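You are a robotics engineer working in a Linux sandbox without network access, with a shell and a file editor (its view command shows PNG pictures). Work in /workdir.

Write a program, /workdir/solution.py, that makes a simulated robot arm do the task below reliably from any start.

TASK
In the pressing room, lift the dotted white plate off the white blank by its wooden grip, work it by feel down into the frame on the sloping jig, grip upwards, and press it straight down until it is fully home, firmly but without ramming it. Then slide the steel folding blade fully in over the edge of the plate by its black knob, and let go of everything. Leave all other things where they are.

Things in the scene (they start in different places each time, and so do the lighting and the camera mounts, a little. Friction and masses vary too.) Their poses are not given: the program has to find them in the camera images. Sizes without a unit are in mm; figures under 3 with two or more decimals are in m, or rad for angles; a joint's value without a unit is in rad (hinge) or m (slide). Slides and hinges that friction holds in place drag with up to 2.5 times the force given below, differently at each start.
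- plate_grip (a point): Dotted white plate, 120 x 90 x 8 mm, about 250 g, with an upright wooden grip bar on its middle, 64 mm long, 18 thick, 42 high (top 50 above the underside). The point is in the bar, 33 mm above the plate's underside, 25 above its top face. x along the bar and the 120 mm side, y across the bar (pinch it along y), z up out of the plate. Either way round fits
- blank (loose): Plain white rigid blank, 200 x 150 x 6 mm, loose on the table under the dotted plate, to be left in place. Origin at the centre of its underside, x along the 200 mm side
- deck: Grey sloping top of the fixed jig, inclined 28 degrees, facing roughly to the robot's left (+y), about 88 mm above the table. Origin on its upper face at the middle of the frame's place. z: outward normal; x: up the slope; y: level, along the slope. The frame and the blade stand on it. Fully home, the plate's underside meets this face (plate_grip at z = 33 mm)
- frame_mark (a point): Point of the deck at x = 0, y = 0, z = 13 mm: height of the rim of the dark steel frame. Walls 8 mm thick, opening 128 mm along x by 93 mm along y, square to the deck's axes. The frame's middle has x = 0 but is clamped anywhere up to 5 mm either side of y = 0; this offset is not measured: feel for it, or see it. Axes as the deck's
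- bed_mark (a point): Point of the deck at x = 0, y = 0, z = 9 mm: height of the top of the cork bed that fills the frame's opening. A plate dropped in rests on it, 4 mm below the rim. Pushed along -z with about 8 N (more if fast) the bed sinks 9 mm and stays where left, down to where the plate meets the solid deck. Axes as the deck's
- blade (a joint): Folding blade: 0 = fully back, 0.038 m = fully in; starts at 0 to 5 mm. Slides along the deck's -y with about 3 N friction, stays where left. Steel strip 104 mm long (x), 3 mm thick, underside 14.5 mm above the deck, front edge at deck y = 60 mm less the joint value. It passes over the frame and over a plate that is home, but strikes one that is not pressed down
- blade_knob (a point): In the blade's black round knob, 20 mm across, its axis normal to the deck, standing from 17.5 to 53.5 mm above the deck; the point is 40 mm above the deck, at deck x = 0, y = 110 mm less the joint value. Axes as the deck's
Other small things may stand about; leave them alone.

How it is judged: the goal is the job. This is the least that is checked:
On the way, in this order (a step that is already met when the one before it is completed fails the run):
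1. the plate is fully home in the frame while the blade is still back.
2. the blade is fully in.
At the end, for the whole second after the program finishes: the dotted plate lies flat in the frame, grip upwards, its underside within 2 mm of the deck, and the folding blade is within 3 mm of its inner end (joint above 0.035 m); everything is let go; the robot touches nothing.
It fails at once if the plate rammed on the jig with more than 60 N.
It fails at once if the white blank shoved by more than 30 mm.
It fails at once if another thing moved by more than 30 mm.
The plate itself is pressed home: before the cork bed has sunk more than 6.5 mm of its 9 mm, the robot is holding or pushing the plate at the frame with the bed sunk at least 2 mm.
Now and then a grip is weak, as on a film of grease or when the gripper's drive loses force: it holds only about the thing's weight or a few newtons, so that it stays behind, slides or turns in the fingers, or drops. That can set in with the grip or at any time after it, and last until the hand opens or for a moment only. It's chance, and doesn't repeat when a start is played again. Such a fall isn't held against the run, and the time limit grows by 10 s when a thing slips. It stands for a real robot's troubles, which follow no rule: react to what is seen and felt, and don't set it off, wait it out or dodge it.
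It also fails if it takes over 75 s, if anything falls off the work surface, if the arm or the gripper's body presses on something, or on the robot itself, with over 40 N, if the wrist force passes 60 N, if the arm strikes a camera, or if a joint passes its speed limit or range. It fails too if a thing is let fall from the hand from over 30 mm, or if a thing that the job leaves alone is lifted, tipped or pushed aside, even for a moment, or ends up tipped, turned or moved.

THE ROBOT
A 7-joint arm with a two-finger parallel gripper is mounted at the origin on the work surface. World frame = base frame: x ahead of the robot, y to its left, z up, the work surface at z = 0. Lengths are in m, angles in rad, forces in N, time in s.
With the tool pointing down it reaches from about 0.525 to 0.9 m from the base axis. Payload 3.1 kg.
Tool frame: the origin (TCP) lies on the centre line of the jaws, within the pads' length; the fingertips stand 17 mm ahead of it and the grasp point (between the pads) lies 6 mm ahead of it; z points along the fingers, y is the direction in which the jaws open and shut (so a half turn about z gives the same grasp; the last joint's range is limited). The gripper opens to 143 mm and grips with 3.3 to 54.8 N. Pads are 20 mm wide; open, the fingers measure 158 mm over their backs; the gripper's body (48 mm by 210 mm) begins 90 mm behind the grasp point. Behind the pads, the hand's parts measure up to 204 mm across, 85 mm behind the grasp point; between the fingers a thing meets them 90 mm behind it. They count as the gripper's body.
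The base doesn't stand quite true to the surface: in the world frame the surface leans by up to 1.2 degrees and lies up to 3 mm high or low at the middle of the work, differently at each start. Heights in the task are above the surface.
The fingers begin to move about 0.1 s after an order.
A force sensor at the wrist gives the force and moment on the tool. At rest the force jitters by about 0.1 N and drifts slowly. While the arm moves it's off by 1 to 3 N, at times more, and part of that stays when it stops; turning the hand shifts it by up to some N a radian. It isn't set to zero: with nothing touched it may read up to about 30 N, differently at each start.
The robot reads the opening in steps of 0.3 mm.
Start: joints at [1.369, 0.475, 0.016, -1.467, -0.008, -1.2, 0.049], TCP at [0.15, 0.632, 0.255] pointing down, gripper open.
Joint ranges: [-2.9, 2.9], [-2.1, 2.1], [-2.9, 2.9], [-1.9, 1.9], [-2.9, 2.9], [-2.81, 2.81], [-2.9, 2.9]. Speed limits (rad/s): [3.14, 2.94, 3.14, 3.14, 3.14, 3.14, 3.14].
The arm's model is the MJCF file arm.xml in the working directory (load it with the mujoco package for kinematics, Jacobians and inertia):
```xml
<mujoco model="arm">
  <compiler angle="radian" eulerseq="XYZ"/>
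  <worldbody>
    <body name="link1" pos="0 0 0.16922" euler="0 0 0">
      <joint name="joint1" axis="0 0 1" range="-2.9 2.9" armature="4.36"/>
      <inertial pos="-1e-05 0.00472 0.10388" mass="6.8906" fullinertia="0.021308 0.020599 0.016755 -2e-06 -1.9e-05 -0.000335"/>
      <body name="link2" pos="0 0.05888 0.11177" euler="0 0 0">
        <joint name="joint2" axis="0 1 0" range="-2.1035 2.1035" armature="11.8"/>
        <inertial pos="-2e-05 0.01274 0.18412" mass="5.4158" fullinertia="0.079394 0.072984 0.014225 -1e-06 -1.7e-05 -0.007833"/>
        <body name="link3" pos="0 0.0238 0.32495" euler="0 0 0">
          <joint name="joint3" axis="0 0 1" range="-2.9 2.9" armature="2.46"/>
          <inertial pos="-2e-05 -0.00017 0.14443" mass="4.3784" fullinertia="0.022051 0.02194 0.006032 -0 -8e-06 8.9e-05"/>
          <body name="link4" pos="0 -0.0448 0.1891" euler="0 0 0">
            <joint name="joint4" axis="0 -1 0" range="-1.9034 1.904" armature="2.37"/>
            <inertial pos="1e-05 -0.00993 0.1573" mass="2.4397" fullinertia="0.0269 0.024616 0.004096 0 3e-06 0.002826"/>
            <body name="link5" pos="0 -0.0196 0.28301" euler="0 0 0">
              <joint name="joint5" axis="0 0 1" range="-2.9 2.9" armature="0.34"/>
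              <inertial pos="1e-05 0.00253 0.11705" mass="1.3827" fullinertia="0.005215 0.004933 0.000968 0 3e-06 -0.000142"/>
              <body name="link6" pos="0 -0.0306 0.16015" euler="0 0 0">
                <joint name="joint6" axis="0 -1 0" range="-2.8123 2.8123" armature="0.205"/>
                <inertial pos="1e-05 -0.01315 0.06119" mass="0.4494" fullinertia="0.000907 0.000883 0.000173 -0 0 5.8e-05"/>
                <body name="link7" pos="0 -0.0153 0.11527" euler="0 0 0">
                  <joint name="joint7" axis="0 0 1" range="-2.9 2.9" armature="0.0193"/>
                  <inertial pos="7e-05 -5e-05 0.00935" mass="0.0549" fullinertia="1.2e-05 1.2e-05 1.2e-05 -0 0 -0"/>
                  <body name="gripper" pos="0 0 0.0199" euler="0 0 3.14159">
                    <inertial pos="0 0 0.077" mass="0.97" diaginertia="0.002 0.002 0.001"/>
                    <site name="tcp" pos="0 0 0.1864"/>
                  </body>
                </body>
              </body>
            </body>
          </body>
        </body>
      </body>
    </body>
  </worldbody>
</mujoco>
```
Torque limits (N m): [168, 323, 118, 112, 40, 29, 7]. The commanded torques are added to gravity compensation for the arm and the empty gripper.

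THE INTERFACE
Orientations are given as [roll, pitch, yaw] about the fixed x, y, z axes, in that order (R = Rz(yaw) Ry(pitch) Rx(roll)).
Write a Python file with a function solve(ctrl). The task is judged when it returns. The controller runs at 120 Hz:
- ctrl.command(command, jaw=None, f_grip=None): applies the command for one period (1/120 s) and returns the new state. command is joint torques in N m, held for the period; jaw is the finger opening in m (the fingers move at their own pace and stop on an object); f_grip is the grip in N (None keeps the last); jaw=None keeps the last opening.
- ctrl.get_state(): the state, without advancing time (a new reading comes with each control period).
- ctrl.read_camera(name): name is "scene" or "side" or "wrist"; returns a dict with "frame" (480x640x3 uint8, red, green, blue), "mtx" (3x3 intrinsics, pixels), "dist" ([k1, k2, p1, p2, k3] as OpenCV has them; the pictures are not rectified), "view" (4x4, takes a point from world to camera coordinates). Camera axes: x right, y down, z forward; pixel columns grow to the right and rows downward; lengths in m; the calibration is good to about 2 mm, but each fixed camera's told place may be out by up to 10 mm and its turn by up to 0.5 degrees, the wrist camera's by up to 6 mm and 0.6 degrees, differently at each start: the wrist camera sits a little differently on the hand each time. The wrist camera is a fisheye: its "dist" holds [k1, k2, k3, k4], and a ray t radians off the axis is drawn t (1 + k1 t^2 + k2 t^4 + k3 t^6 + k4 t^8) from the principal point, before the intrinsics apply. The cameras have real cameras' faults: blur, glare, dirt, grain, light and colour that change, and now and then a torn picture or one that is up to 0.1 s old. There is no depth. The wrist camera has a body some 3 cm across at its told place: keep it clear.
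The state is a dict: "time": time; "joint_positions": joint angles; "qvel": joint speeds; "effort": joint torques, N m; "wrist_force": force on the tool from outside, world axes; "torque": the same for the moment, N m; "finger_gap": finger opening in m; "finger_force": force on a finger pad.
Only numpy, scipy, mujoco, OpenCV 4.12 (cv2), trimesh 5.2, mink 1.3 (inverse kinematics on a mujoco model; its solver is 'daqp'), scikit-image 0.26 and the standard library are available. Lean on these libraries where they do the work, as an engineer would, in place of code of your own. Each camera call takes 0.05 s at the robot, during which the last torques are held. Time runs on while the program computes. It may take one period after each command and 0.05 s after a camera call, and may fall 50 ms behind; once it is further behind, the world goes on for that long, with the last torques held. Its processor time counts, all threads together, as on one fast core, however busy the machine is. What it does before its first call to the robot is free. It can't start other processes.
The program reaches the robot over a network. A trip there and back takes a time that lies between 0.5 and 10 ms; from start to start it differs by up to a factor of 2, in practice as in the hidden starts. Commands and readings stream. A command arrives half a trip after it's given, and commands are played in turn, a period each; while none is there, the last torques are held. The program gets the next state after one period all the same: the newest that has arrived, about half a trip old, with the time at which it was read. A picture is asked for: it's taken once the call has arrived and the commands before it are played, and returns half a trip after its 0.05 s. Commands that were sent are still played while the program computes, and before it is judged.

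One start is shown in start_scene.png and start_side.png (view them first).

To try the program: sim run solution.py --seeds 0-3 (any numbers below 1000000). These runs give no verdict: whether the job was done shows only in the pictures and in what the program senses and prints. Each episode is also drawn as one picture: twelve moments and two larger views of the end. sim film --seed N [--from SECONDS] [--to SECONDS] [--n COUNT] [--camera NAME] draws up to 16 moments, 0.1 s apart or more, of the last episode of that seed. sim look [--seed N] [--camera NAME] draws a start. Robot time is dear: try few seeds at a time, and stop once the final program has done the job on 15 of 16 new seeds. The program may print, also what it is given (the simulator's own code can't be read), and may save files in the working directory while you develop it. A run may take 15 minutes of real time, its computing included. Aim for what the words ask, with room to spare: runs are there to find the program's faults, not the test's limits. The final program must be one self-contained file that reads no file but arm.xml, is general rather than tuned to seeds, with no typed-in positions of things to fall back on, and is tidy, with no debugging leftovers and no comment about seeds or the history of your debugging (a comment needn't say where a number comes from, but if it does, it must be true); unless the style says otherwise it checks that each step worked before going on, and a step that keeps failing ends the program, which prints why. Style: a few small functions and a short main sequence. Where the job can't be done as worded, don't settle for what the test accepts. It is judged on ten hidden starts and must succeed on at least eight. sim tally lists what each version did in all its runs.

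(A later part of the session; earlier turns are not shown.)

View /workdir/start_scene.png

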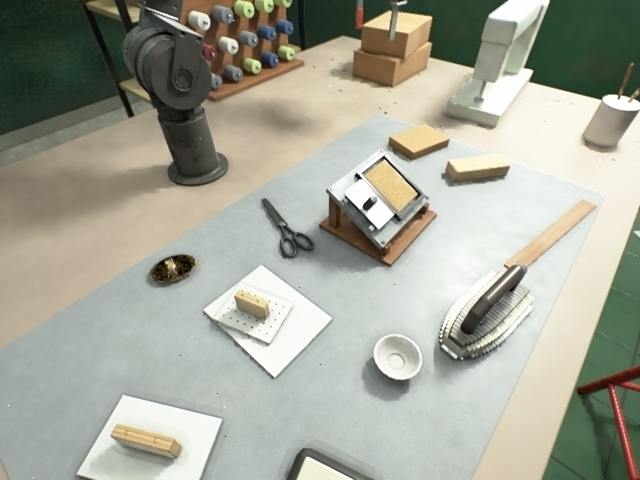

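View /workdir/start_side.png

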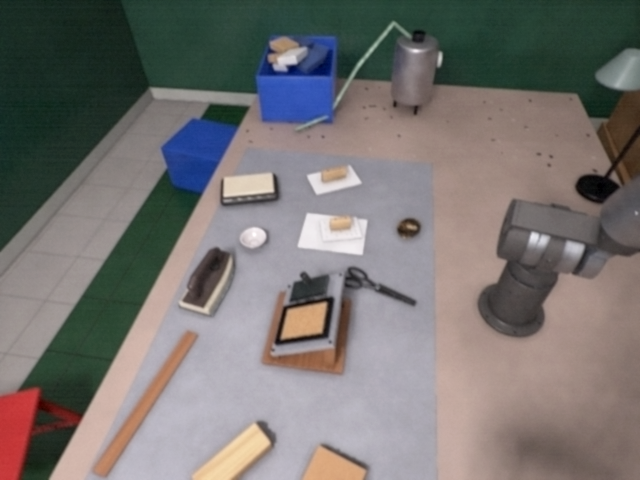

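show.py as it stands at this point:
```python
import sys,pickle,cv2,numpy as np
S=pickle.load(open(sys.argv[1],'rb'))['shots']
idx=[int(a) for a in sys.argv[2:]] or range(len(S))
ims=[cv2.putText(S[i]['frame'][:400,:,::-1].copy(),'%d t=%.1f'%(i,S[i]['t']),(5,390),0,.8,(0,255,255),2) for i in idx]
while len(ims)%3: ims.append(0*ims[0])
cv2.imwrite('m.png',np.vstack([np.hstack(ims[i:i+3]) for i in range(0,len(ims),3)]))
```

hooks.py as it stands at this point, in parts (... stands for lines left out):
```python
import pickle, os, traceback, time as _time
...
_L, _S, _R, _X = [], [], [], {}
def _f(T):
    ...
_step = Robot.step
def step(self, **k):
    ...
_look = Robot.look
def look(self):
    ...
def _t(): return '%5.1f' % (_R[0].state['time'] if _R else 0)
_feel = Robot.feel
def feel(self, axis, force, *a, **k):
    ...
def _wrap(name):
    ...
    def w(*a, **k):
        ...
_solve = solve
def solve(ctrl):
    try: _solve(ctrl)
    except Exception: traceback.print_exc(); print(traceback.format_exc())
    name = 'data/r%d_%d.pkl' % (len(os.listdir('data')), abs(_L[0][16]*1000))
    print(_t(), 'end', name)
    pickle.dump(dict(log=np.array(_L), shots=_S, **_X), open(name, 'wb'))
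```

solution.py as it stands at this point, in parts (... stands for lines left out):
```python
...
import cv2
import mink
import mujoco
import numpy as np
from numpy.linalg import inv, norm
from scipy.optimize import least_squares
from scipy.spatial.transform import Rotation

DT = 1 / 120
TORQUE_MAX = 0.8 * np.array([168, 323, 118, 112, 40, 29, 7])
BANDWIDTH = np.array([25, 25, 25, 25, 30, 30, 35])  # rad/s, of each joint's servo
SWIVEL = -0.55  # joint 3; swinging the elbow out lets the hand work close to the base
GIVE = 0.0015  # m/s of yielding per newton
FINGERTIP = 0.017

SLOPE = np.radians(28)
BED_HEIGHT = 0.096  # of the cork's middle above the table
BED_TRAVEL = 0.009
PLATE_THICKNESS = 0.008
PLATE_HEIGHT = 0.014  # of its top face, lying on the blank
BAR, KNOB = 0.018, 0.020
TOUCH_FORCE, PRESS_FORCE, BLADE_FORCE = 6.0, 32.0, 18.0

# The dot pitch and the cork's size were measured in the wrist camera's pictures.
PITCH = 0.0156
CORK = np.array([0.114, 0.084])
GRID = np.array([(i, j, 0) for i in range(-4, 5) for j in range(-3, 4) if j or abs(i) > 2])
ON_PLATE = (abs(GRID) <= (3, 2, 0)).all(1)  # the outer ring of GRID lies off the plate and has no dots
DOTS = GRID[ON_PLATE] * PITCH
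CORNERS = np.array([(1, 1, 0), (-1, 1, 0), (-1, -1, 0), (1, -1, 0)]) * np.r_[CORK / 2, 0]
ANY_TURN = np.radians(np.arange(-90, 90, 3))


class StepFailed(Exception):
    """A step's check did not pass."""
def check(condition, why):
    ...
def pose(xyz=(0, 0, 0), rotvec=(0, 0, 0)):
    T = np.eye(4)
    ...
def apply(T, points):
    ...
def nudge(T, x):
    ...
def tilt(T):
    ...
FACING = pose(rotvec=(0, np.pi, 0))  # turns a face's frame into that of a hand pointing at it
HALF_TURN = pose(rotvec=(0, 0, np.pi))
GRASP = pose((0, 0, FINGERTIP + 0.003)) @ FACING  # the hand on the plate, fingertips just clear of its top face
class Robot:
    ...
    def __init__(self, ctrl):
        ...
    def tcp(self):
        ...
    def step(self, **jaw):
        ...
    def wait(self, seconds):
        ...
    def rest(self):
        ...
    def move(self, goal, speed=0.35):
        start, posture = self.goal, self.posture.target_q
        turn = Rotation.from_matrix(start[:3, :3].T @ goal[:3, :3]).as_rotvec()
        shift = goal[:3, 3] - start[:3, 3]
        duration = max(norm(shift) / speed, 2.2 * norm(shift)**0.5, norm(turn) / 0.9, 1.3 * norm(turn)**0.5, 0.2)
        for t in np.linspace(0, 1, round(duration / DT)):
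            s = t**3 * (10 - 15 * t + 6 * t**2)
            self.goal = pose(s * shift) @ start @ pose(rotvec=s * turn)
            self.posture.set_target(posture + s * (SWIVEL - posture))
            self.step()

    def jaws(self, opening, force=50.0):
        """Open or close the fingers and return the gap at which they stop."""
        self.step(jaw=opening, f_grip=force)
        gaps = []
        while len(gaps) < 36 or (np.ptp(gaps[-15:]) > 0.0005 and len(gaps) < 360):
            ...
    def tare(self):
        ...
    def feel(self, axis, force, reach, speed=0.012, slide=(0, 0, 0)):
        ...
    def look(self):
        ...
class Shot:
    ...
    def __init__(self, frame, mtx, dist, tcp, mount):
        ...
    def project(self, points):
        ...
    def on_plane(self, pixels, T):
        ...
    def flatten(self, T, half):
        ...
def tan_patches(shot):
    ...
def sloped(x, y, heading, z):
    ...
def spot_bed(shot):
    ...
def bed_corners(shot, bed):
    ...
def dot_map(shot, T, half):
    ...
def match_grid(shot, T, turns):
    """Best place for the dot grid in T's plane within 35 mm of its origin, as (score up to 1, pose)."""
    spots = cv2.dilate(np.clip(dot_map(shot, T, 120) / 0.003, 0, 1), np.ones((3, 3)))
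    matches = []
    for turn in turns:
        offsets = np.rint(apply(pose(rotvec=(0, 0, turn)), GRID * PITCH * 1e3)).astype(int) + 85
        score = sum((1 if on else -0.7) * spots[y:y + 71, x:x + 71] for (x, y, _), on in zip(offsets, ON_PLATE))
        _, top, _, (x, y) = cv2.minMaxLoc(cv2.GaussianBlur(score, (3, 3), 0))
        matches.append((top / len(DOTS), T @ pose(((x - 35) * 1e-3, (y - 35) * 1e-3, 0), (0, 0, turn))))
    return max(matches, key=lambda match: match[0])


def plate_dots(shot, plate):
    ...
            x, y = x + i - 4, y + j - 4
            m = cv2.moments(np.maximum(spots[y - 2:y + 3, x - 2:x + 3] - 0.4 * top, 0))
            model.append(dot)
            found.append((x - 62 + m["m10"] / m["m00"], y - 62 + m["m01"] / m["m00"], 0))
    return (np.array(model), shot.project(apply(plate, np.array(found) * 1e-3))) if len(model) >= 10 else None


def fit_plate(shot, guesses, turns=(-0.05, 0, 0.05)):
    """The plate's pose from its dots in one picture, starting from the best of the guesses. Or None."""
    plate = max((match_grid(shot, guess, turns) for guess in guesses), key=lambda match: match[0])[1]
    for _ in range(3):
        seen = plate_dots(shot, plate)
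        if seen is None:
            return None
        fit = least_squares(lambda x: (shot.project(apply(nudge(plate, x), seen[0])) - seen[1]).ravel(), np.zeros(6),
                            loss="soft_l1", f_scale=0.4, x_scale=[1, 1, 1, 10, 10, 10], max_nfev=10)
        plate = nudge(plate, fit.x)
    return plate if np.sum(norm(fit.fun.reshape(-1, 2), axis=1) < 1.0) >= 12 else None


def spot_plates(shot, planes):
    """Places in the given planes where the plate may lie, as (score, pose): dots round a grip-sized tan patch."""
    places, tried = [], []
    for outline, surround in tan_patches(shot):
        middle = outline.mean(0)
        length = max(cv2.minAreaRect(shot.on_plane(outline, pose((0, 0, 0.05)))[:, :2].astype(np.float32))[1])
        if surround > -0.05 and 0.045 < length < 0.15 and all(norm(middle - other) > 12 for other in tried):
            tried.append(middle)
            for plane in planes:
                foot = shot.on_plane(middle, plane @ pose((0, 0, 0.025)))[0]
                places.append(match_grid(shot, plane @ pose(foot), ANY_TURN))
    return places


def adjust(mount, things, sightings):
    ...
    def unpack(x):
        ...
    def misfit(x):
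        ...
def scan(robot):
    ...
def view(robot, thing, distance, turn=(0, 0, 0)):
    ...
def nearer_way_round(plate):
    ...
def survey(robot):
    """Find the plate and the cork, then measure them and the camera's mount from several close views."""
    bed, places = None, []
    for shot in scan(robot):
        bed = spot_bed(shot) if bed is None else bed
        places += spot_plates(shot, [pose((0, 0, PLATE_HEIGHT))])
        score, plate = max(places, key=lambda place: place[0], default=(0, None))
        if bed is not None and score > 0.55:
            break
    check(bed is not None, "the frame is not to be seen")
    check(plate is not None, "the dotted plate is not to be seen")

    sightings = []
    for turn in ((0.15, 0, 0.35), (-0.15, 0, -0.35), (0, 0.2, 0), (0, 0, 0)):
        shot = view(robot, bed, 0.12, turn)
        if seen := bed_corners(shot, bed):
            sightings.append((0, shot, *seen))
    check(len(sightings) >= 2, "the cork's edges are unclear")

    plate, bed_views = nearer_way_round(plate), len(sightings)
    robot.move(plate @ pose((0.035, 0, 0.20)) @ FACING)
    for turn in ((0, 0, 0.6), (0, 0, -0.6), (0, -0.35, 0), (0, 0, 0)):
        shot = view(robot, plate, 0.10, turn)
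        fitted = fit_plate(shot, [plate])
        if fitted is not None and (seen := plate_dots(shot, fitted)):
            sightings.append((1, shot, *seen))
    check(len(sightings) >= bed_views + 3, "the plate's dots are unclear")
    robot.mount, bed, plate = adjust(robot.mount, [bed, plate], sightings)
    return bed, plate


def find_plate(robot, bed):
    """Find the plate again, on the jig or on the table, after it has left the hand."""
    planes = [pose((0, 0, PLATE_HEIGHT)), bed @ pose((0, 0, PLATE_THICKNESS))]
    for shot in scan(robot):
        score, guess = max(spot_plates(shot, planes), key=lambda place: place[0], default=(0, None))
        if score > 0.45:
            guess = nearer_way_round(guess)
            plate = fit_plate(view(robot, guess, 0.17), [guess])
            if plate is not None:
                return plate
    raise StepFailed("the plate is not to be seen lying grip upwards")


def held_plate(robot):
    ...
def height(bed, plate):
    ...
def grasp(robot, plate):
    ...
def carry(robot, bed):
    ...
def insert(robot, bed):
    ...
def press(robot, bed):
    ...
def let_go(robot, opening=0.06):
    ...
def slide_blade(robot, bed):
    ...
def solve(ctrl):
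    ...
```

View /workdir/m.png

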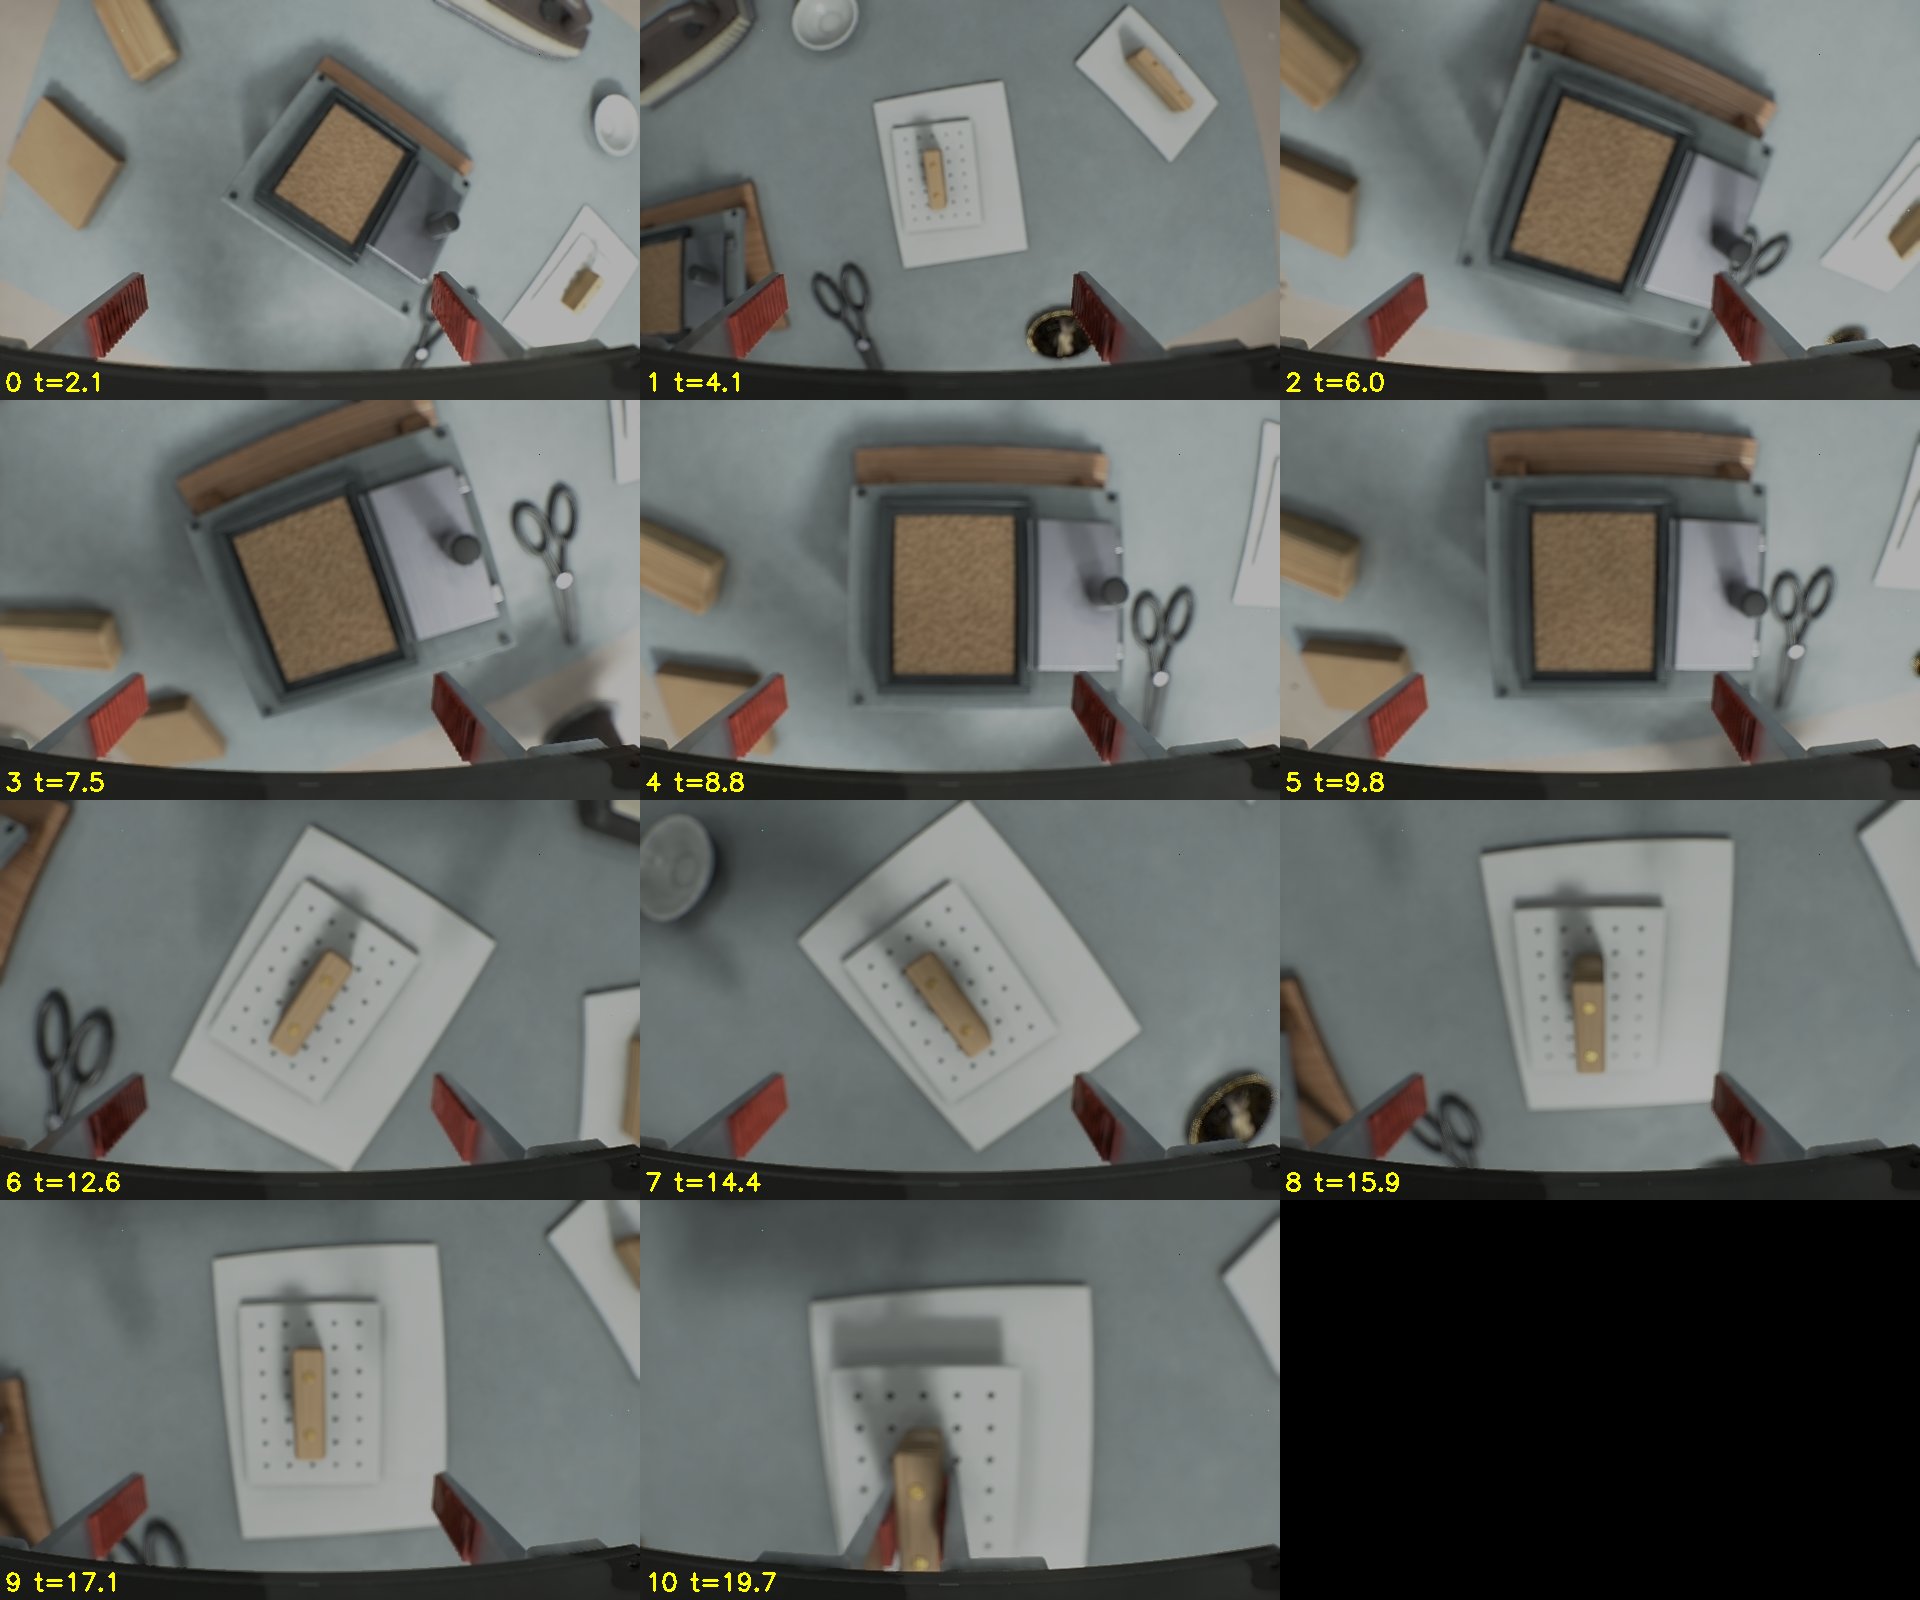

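```bash
cd /workdir; python - <<'E'
s=open('solution.py').read()
def rep(a,b):
    global s
    assert s.count(a)==1,a
    s=s.replace(a,b)
rep("""DOTS = GRID""","""WEIGHT = np.where(ON_PLATE, 1 - 0.15 * GRID[:, 0], -0.7)  # the hand may hide the +x end, so it counts for less
DOTS = GRID""")
rep("sum((1 if on else -0.7) * spots[y:y + 71, x:x + 71] for (x, y, _), on in zip(offsets, ON_PLATE))","sum(weight * spots[y:y + 71, x:x + 71] for (x, y, _), weight in zip(offsets, WEIGHT.astype(np.float32)))")
a=s.index("def fit_plate");b=s.index("def spot_plates")
s=s[:a]+'''def fit_plate(shot, guesses, turns=ANY_TURN, free=(0, 1, 2, 3, 4, 5)):
    """The plate's pose from its dots in one picture, varying the `free` coordinates of the best guess. Or None."""
    plate = max((match_grid(shot, guess, turns) for guess in guesses), key=lambda match: match[0])[1]
    basis = np.diag([1, 1, 1, 10, 10, 10])[list(free)]
    for _ in range(3):
        seen = plate_dots(shot, plate)
        if seen is None:
            return None
        fit = least_squares(lambda x: (shot.project(apply(nudge(plate, x @ basis), seen[0])) - seen[1]).ravel(),
                            np.zeros(len(free)), loss="soft_l1", f_scale=0.4, max_nfev=10)
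        plate = nudge(plate, fit.x @ basis)
    return plate if np.sum(norm(fit.fun.reshape(-1, 2), axis=1) < 1.5) >= 10 else None


'''+s[b:]
rep('''        start, posture = self.goal, self.posture.target_q
''','''        """Go smoothly along a straight line, stopping at once if the hand meets something."""
        start, posture, force = self.goal, self.posture.target_q, self.force.copy()
''')
rep('''(SWIVEL - posture))
            self.step()
''','''(SWIVEL - posture))
            self.step()
            if norm(self.force - force) > BUMP_FORCE:
                self.ik.update(np.array(self.state["joint_positions"]))
                self.goal = pose(0.004 * (self.force - force) / BUMP_FORCE) @ self.tcp()
                self.wait(0.3)
                raise StepFailed("the hand bumped into something")
''')
rep("TOUCH_FORCE, PRESS_FORCE, BLADE_FORCE = 6.0, 32.0, 18.0","TOUCH_FORCE, PRESS_FORCE, BLADE_FORCE, BUMP_FORCE = 6.0, 32.0, 18.0, 18.0")
a=s.index("def find_plate")
s=s[:a]+'''def find_plate(robot, bed, expected):
    """The pose of the plate once let go: where it is expected, or else anywhere on the jig or the table."""
    def guesses():
        if expected is not None:
            yield expected
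        for shot in scan(robot):
            places = spot_plates(shot, [pose((0, 0, PLATE_HEIGHT)), bed @ pose((0, 0, PLATE_THICKNESS))])
            score, place = max(places, key=lambda place: place[0], default=(0, None))
            if score > 0.45:
                yield nearer_way_round(place)

    for guess in guesses():
        plate = fit_plate(view(robot, guess, 0.10 if guess is expected else 0.16), [guess])
        if plate is not None:
            return nearer_way_round(plate)
    raise StepFailed("the plate is not to be seen lying grip upwards")


def holding(robot):
    return abs(robot.state["finger_gap"] - BAR) < 0.004


def held_plate(robot):
    """The plate's pose in the hand's frame. Between the flat pads it can only slide, or turn about y."""
    check(holding(robot), "the plate has left the fingers")
    shot = robot.look()
    guesses = [shot.tcp @ pose((0, 0, slid), (0, turned, 0)) @ inv(GRASP)
               for slid, turned in ((0, 0), (0.012, 0), (0.025, 0), (0.006, 0.25), (0.006, -0.25))]
    plate = fit_plate(shot, guesses, turns=[0], free=(0, 1, 2, 4))
    check(plate is not None, "the plate is not where it should be in the hand")
    return inv(shot.tcp) @ plate


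def height(bed, plate):
    """Of the plate's underside above the deck."""
    return (inv(bed) @ plate)[2, 3] - PLATE_THICKNESS + BED_TRAVEL


def in_frame(bed, plate, below=BED_TRAVEL + 0.002):
    relative = inv(bed) @ plate
    return all(abs(relative[:2, 3]) < (0.007, 0.004)) and tilt(relative) < 0.06 and height(bed, plate) < below


def grasp(robot, plate):
    robot.step(jaw=0.06)
    robot.move(plate @ pose((0, 0, 0.06)) @ GRASP)
    robot.move(plate @ GRASP, speed=0.06)
    robot.jaws(0.0)
    check(holding(robot), "the fingers did not close on the grip")


def carry(robot, bed):
    """Lift the plate, see that it came along, and bring it over the knob's height to just above the frame."""
    robot.move(robot.goal @ pose((0, 0, -0.02)))
    held = held_plate(robot)
    check(norm((GRASP @ held)[:3, 3]) < 0.005 and tilt(GRASP @ held) < 0.1, "the plate slipped on being lifted")
    above = bed @ pose((0, 0, 0.072)) @ inv(held)
    beside = robot.goal.copy()
    away = beside[:2, 3] - above[:2, 3]
    beside[:3, 3] = *(above[:2, 3] + away * min(1, 0.26 / norm(away))), above[2, 3] + 0.015
    for goal in (beside, above):
        robot.move(goal)
        check(holding(robot), "the plate has left the fingers")


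def insert(robot, bed):
    """Lower the plate until it touches; while that is on the rim, stroke it from side to side until it drops in."""
    down, across = -bed[:3, 2], bed[:3, 1]
    held = held_plate(robot)
    robot.move(bed @ pose((0, 0, 0.02)) @ inv(held))
    robot.tare()
    for stroke in (0, 0.003, -0.006, 0.009, -0.012):
        robot.feel(down, TOUCH_FORCE, 0.04, slide=stroke * across)
        check(holding(robot), "the plate has left the fingers")
        if in_frame(bed, robot.tcp() @ held):
            return
    raise StepFailed("the plate stays on the rim")


def press(robot, bed):
    down = -bed[:3, 2]
    stopped = robot.feel(down, PRESS_FORCE, 0.045)
    robot.feel(down, 0, 0.002)
    check(stopped, "the plate met no firm stop")


def let_go(robot):
    robot.jaws(0.05)
    robot.move(robot.goal @ pose((0, 0, -0.06)))


def set_down(robot):
    """After a failed step: lower the plate, if it is still in the fingers, onto what is below. Says where."""
    if not holding(robot):
        return None
    robot.feel(robot.goal[:3, 2], TOUCH_FORCE, 0.2, speed=0.02)
    return robot.tcp() @ inv(GRASP)


def seat_plate(robot, bed, plate):
    for _ in range(TRIES):
        try:
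            grasp(robot, plate)
            robot.tare()
            if not in_frame(bed, plate):
                carry(robot, bed)
                insert(robot, bed)
            press(robot, bed)
            expected = bed
        except StepFailed as failure:
            print(f"Seating the plate: {failure}")
            robot.tare()
            expected = set_down(robot)
        let_go(robot)
        plate = find_plate(robot, bed, expected)
        if in_frame(bed, plate, below=0.003):
            return
    raise StepFailed(f"the plate is not home after {TRIES} tries")


def slide_blade(robot, bed):
    """Grip the knob with the jaws along the slide, so that a pad pushes it, and go to the end stop."""
    inward, knob = -bed[:3, 1], 0.1  # the least y the knob can start at: closing the jaws never forces it back
    for _ in range(TRIES):
        robot.step(jaw=0.07)
        robot.move(bed @ pose((0, knob, 0.09)) @ FACING)
        robot.move(bed @ pose((0, knob, 0.035)) @ FACING, speed=0.06)
        robot.tare()
        check(robot.jaws(0.0, force=30.0) > KNOB - 0.004, "the fingers did not close on the knob")
        stopped = robot.feel(inward, BLADE_FORCE, knob - 0.055, speed=0.02)
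        knob = (inv(bed) @ robot.tcp())[1, 3] + (robot.state["finger_gap"] - KNOB) / 2
        robot.feel(inward, 0, 0.002)
        let_go(robot)
        if stopped and knob < 0.08:
            return
    raise StepFailed(f"the blade is not in after {TRIES} tries")


def solve(ctrl):
    robot = Robot(ctrl)
    try:
        bed, plate = survey(robot)
        seat_plate(robot, bed, plate)
        slide_blade(robot, bed)
        print("Done: the plate is home and the blade is in.")
    except StepFailed as failure:
        print(f"Giving up: {failure}.")
    robot.wait(0.2)
    robot.rest()
'''
rep("FINGERTIP = 0.017\n","FINGERTIP = 0.017\nTRIES = 4\n")
rep("fitted = fit_plate(shot, [plate])","fitted = fit_plate(shot, [plate], turns=(-0.05, 0, 0.05))")
open('solution.py','w').write(s)
E
sed -i 's/traceback.print_exc(); //' hooks.py
cat solution.py hooks.py > dev.py && sim run dev.py --seeds 4-5
```

```text
seed 4: ran (52.42 s, 0.36 s of it while the program computed)
  peaks (forces smoothed over 0.04 s; joint_speed as a share of its limit): {'wrist_N': 35.01, 'joint_speed': 0.54}
  printed:
      2.1 spot_bed [543.2 186.   97.2   0.  -28.  168.5]
      2.1 spot_plates [0.32, 0.18, 0.32, 0.13]
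      4.1 spot_plates [0.54, 0.89, 0.2, 0.22]
     17.1 adjust n [4, 4, 4, 4, 30, 30, 27, 30] mount [ 0.1  1.7 -4.5 -0.1 -0.1 -0.1] [array([542. , 185.4,  99.4,  -0.5, -27.6, 168.1]), array([ 526.3, -183.4,   16.9,    0.3,   -0.7,  166. ])]
     20.0 held_plate [-0.2  0.4  1.2 -0.  -0.9 -0. ]
     22.5 held_plate [-16.1   0.4   1.3   0.    0.3  -0. ]
     24.4   feel 6.0 True peak 6.7 tcp in bed [15.9 -0.4 30.9  0.  -0.3 -0. ] F [-0.69 -1.24  6.38]
     25.0   feel 6.0 True peak 8.9 tcp in bed [16.3  2.7 31.  -0.  -0.4  0. ] F [-0.89 -1.22  5.01]
     26.2   feel 6.0 True peak 7.1 tcp in bed [15.8 -3.3 30.9 -0.  -0.3  0. ] F [-0.47  1.08  5.69]
     28.0   feel 6.0 True peak 7.1 tcp in bed [15.9  5.6 31.   0.  -0.3  0. ] F [-0.71 -1.54  5.85]
     30.4   feel 6.0 True peak 7.2 tcp in bed [16.  -6.4 30.8  0.  -0.3  0. ] F [0.1  1.02 5.82]
     30.4 insert FAILED the plate stays on the rim
    Seating the plate: the plate stays on the rim
     31.0   feel 6.0 True peak 8.1 tcp in bed [16.  -6.6 30.2 -0.  -0.3 -0. ] F [-2.15 -1.71  7.45]
     32.9 plate in bed [-4.1 -8.9  7.6 -2.1 -1.5 -1.4]
     32.9 find_plate [550.9 192.6 104.3  -1.9 -29.1 166.5]
     35.9 plate in bed [-5.  -7.9 23.3 -2.2 -0.7 -1.4]
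     35.9 held_plate [-0.3  0.3 -4.4 -0.   0.8  0. ]
     37.2 held_plate [-0.4  0.3 -4.3 -0.   1.  -0. ]
     39.7   feel 6.0 True peak 6.8 tcp in bed [-0.1 -0.3 31.3  0.  -1.  -0. ] F [-0.6  -1.13  6.54]
     41.3   feel 32.0 True peak 37.4 tcp in bed [-0.1 -0.4 21.9  0.1 -0.9  0.1] F [ 2.04 -2.74 31.06]
     41.7   feel 0 True peak 20.6 tcp in bed [ 0.3 -1.4 24.3 -0.1 -1.  -0. ] F [ 0.05  1.54 -0.  ]
     43.6 plate in bed [-4.4 -1.5 -3.1  0.5 -1.8  0.1]
     43.6 find_plate [544.8 186.4  94.6   0.  -29.4 168.3]
     48.7   feel 18.0 True peak 25.2 tcp in bed [-0.1 67.1 34.5 -0.2  0.  -0.1] F [-1.99 17.35  6.44]
     49.9   feel 0 True peak 18.1 tcp in bed [-0.1 69.3 34.6  0.1 -0.1  0.1] F [ 1.81 -0.35 -4.77]
    Done: the plate is home and the blade is in.
     51.1 end data/r5_1090.pkl
seed 5: ran (37.17 s, 0.4 s of it while the program computed)
  peaks (forces smoothed over 0.04 s; joint_speed as a share of its limit): {'wrist_N': 33.5, 'joint_speed': 0.52}
  printed:
      2.1 spot_bed None
      2.1 spot_plates [0.84, 0.21, 0.42]
      4.0 spot_bed [ 503.  -202.9  102.5    0.   -28.   174.1]
      4.0 spot_plates [0.3, 0.52, 0.37, 0.27, 0.52]
     17.0 adjust n [4, 4, 4, 4, 30, 30, 30, 30] mount [-1.1  1.8 -0.8 -0.4 -0.2 -0.7] [array([ 499.6, -198.3,   93.5,   -3. ,  -27.7,  174.8]), array([562.2, 196.2,  16.2,  -0.9,  -0.5, 161.8])]
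     19.9 held_plate [-0.2  0.6 -0.3 -0.   1.5 -0. ]
     22.4 held_plate [-0.3  0.5  0.1 -0.   0.9  0. ]
     25.0   feel 6.0 True peak 7.0 tcp in bed [ 0.  -0.5 25.9  0.  -0.9  0. ] F [ 1.01 -1.26  6.65]
     26.5   feel 32.0 True peak 36.5 tcp in bed [ 0.2 -0.7 16.1  0.1 -0.8 -0. ] F [ 0.67 -1.81 32.3 ]
     26.9   feel 0 True peak 26.2 tcp in bed [ 0.6 -1.1 18.5 -0.1 -0.9 -0.1] F [-0.46  5.22 -0.54]
     28.8 plate in bed [-3.9 -0.9 -4.2  1.6 -0.7  0. ]
     28.8 find_plate [ 501.2 -197.4   88.    -1.4  -28.5  174.8]
     33.3   feel 18.0 True peak 20.9 tcp in bed [ 0.  73.5 34.1  0.3  0.  -0. ] F [-0.22 20.38 -3.69]
     34.6   feel 0 True peak 20.7 tcp in bed [ 0.1 73.6 34.1  0.2  0.   0.1] F [-2.46  0.52 -4.52]
    Done: the plate is home and the blade is in.
     35.9 end data/r4_15050.pkl
seed 4 drawn, picture: /workdir/pics/film_6_4.png
seed 5 drawn, picture: /workdir/pics/film_6_5.png
2 run
```

View /workdir/pics/film_6_5.png

```bash
cd /workdir; python show.py data/r5_1090.pkl 10 11 12 13 14 15; cp m.png ma.png;  python show.py data/r4_15050.pkl; cat > calib.py <<'E'
import pickle,sys,glob
from solution import *
np.set_printoptions(precision=2,suppress=True,linewidth=170)
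def f(T): return np.r_[T[:3,3]*1e3,Rotation.from_matrix(T[:3,:3]).as_euler('xyz',degrees=True)].round(1)
for fn in sys.argv[1:]:
  d=pickle.load(open(fn,'rb'));print(fn)
  for mode in ([],[0,1,2],[0,1,2,3],[3]):
    def res(x,parts=False):
        e=np.zeros(4);e[mode]=x[18:]
        m=nudge(d['mount0'],x[:6]);P=[nudge(d['fit'][1],x[6:12]),nudge(d['fit'][2],x[12:18])]
        out=[]
        for i,s,p,u in d['sight']:
            K=s['mtx'].copy();K[[0,1],[0,1]]*=1+e[3]
            sh=Shot(np.zeros(1),K,s['dist'],s['tcp'],m)
            out.append((sh.project(apply(P[i],p*((1+e[0]) if i else np.r_[1+e[1:3],1])))-u).ravel())
        if parts: return e,m,P,np.array([o.std() if 0 else np.sqrt(np.mean(o**2)) for o in out])
        return np.concatenate(out+[x[:3]/.012,x[3:6]/.02])
    r=least_squares(res,np.zeros(18+len(mode)),loss='soft_l1',f_scale=.4,x_scale='jac')
    e,m,P,rms=res(r.x,True);print(mode,e*100,f(inv(d['mount0'])@m),f(P[0]),f(P[1]),rms)
E
python calib.py data/r[45]*
```

View /workdir/m.png

View /workdir/ma.png

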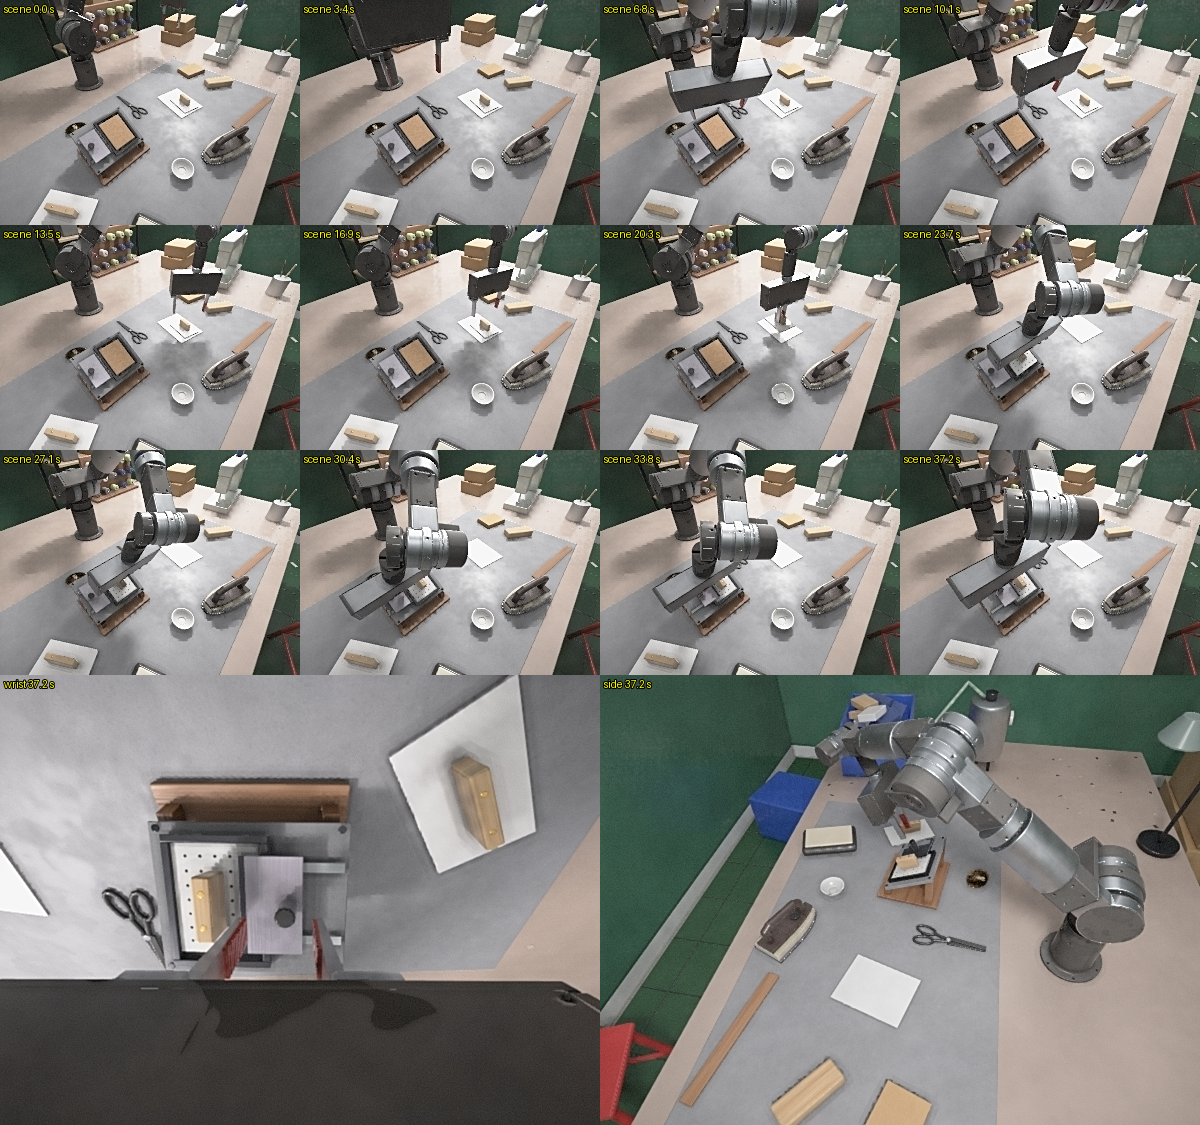

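```text
data/r4_15050.pkl
[] [0. 0. 0. 0.] [-1.4  3.2 -1.8 -0.4 -0.2 -0.2] [ 499.  -198.3   96.    -1.7  -27.9  174.2] [560.7 196.8  17.1  -0.8  -0.8 161.3] [1.   1.07 0.98 0.76 0.38 0.18 0.57 0.15]
[0, 1, 2] [-0.89 -0.05  2.27  0.  ] [-1.6  4.3  0.5 -0.2 -0.2 -0.1] [ 497.4 -198.1   93.    -1.4  -28.2  174.2] [560.7 196.8  17.1  -0.7  -0.7 161.2] [0.15 0.2  0.26 0.14 0.38 0.18 0.57 0.15]
[0, 1, 2, 3] [-3.98 -3.45 -1.22  3.3 ] [-1.6  3.6  0.3 -0.1 -0.2 -0.1] [ 497.5 -198.3   93.5   -1.5  -28.1  174.2] [560.9 196.8  16.9  -0.7  -0.6 161.2] [0.12 0.17 0.27 0.14 0.38 0.18 0.56 0.15]
[3] [0.   0.   0.   4.09] [ -1.2   3.9 -12.9  -0.3  -0.2  -0.2] [ 498.3 -198.2   95.2   -1.6  -27.4  174.2] [560.7 196.8  17.   -0.8  -0.8 161.3] [0.85 0.92 0.97 0.71 0.38 0.18 0.56 0.15]
data/r5_1090.pkl
[] [0. 0. 0. 0.] [ 0.1  1.7 -4.5 -0.1 -0.1 -0.1] [542.  185.4  99.4  -0.5 -27.6 168.1] [ 526.3 -183.4   16.9    0.3   -0.7  166. ] [0.99 0.92 0.95 0.68 0.32 0.26 0.58 0.33]
[0, 1, 2] [-1.64 -1.74  0.7   0.  ] [-0.3  1.9 -0.1  0.  -0.  -0.1] [541.5 185.5  98.   -0.2 -28.8 168.3] [ 526.3 -183.4   16.9    0.3   -0.6  166. ] [0.16 0.25 0.18 0.16 0.32 0.26 0.58 0.33]
[0, 1, 2, 3] [-4.67 -4.9  -2.55  3.28] [-0.4  1.3 -0.3  0.1 -0.1 -0.1] [541.4 185.5  98.1  -0.2 -28.8 168.3] [ 526.3 -183.4   16.7    0.3   -0.6  166. ] [0.18 0.2  0.2  0.16 0.32 0.26 0.58 0.32]
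[3] [0.   0.   0.   2.86] [  0.1   1.8 -12.3  -0.1  -0.1  -0.1] [541.6 185.5  98.9  -0.4 -27.3 168.2] [ 526.3 -183.4   16.8    0.3   -0.7  166. ] [0.95 0.86 0.98 0.64 0.32 0.26 0.58 0.32]
```

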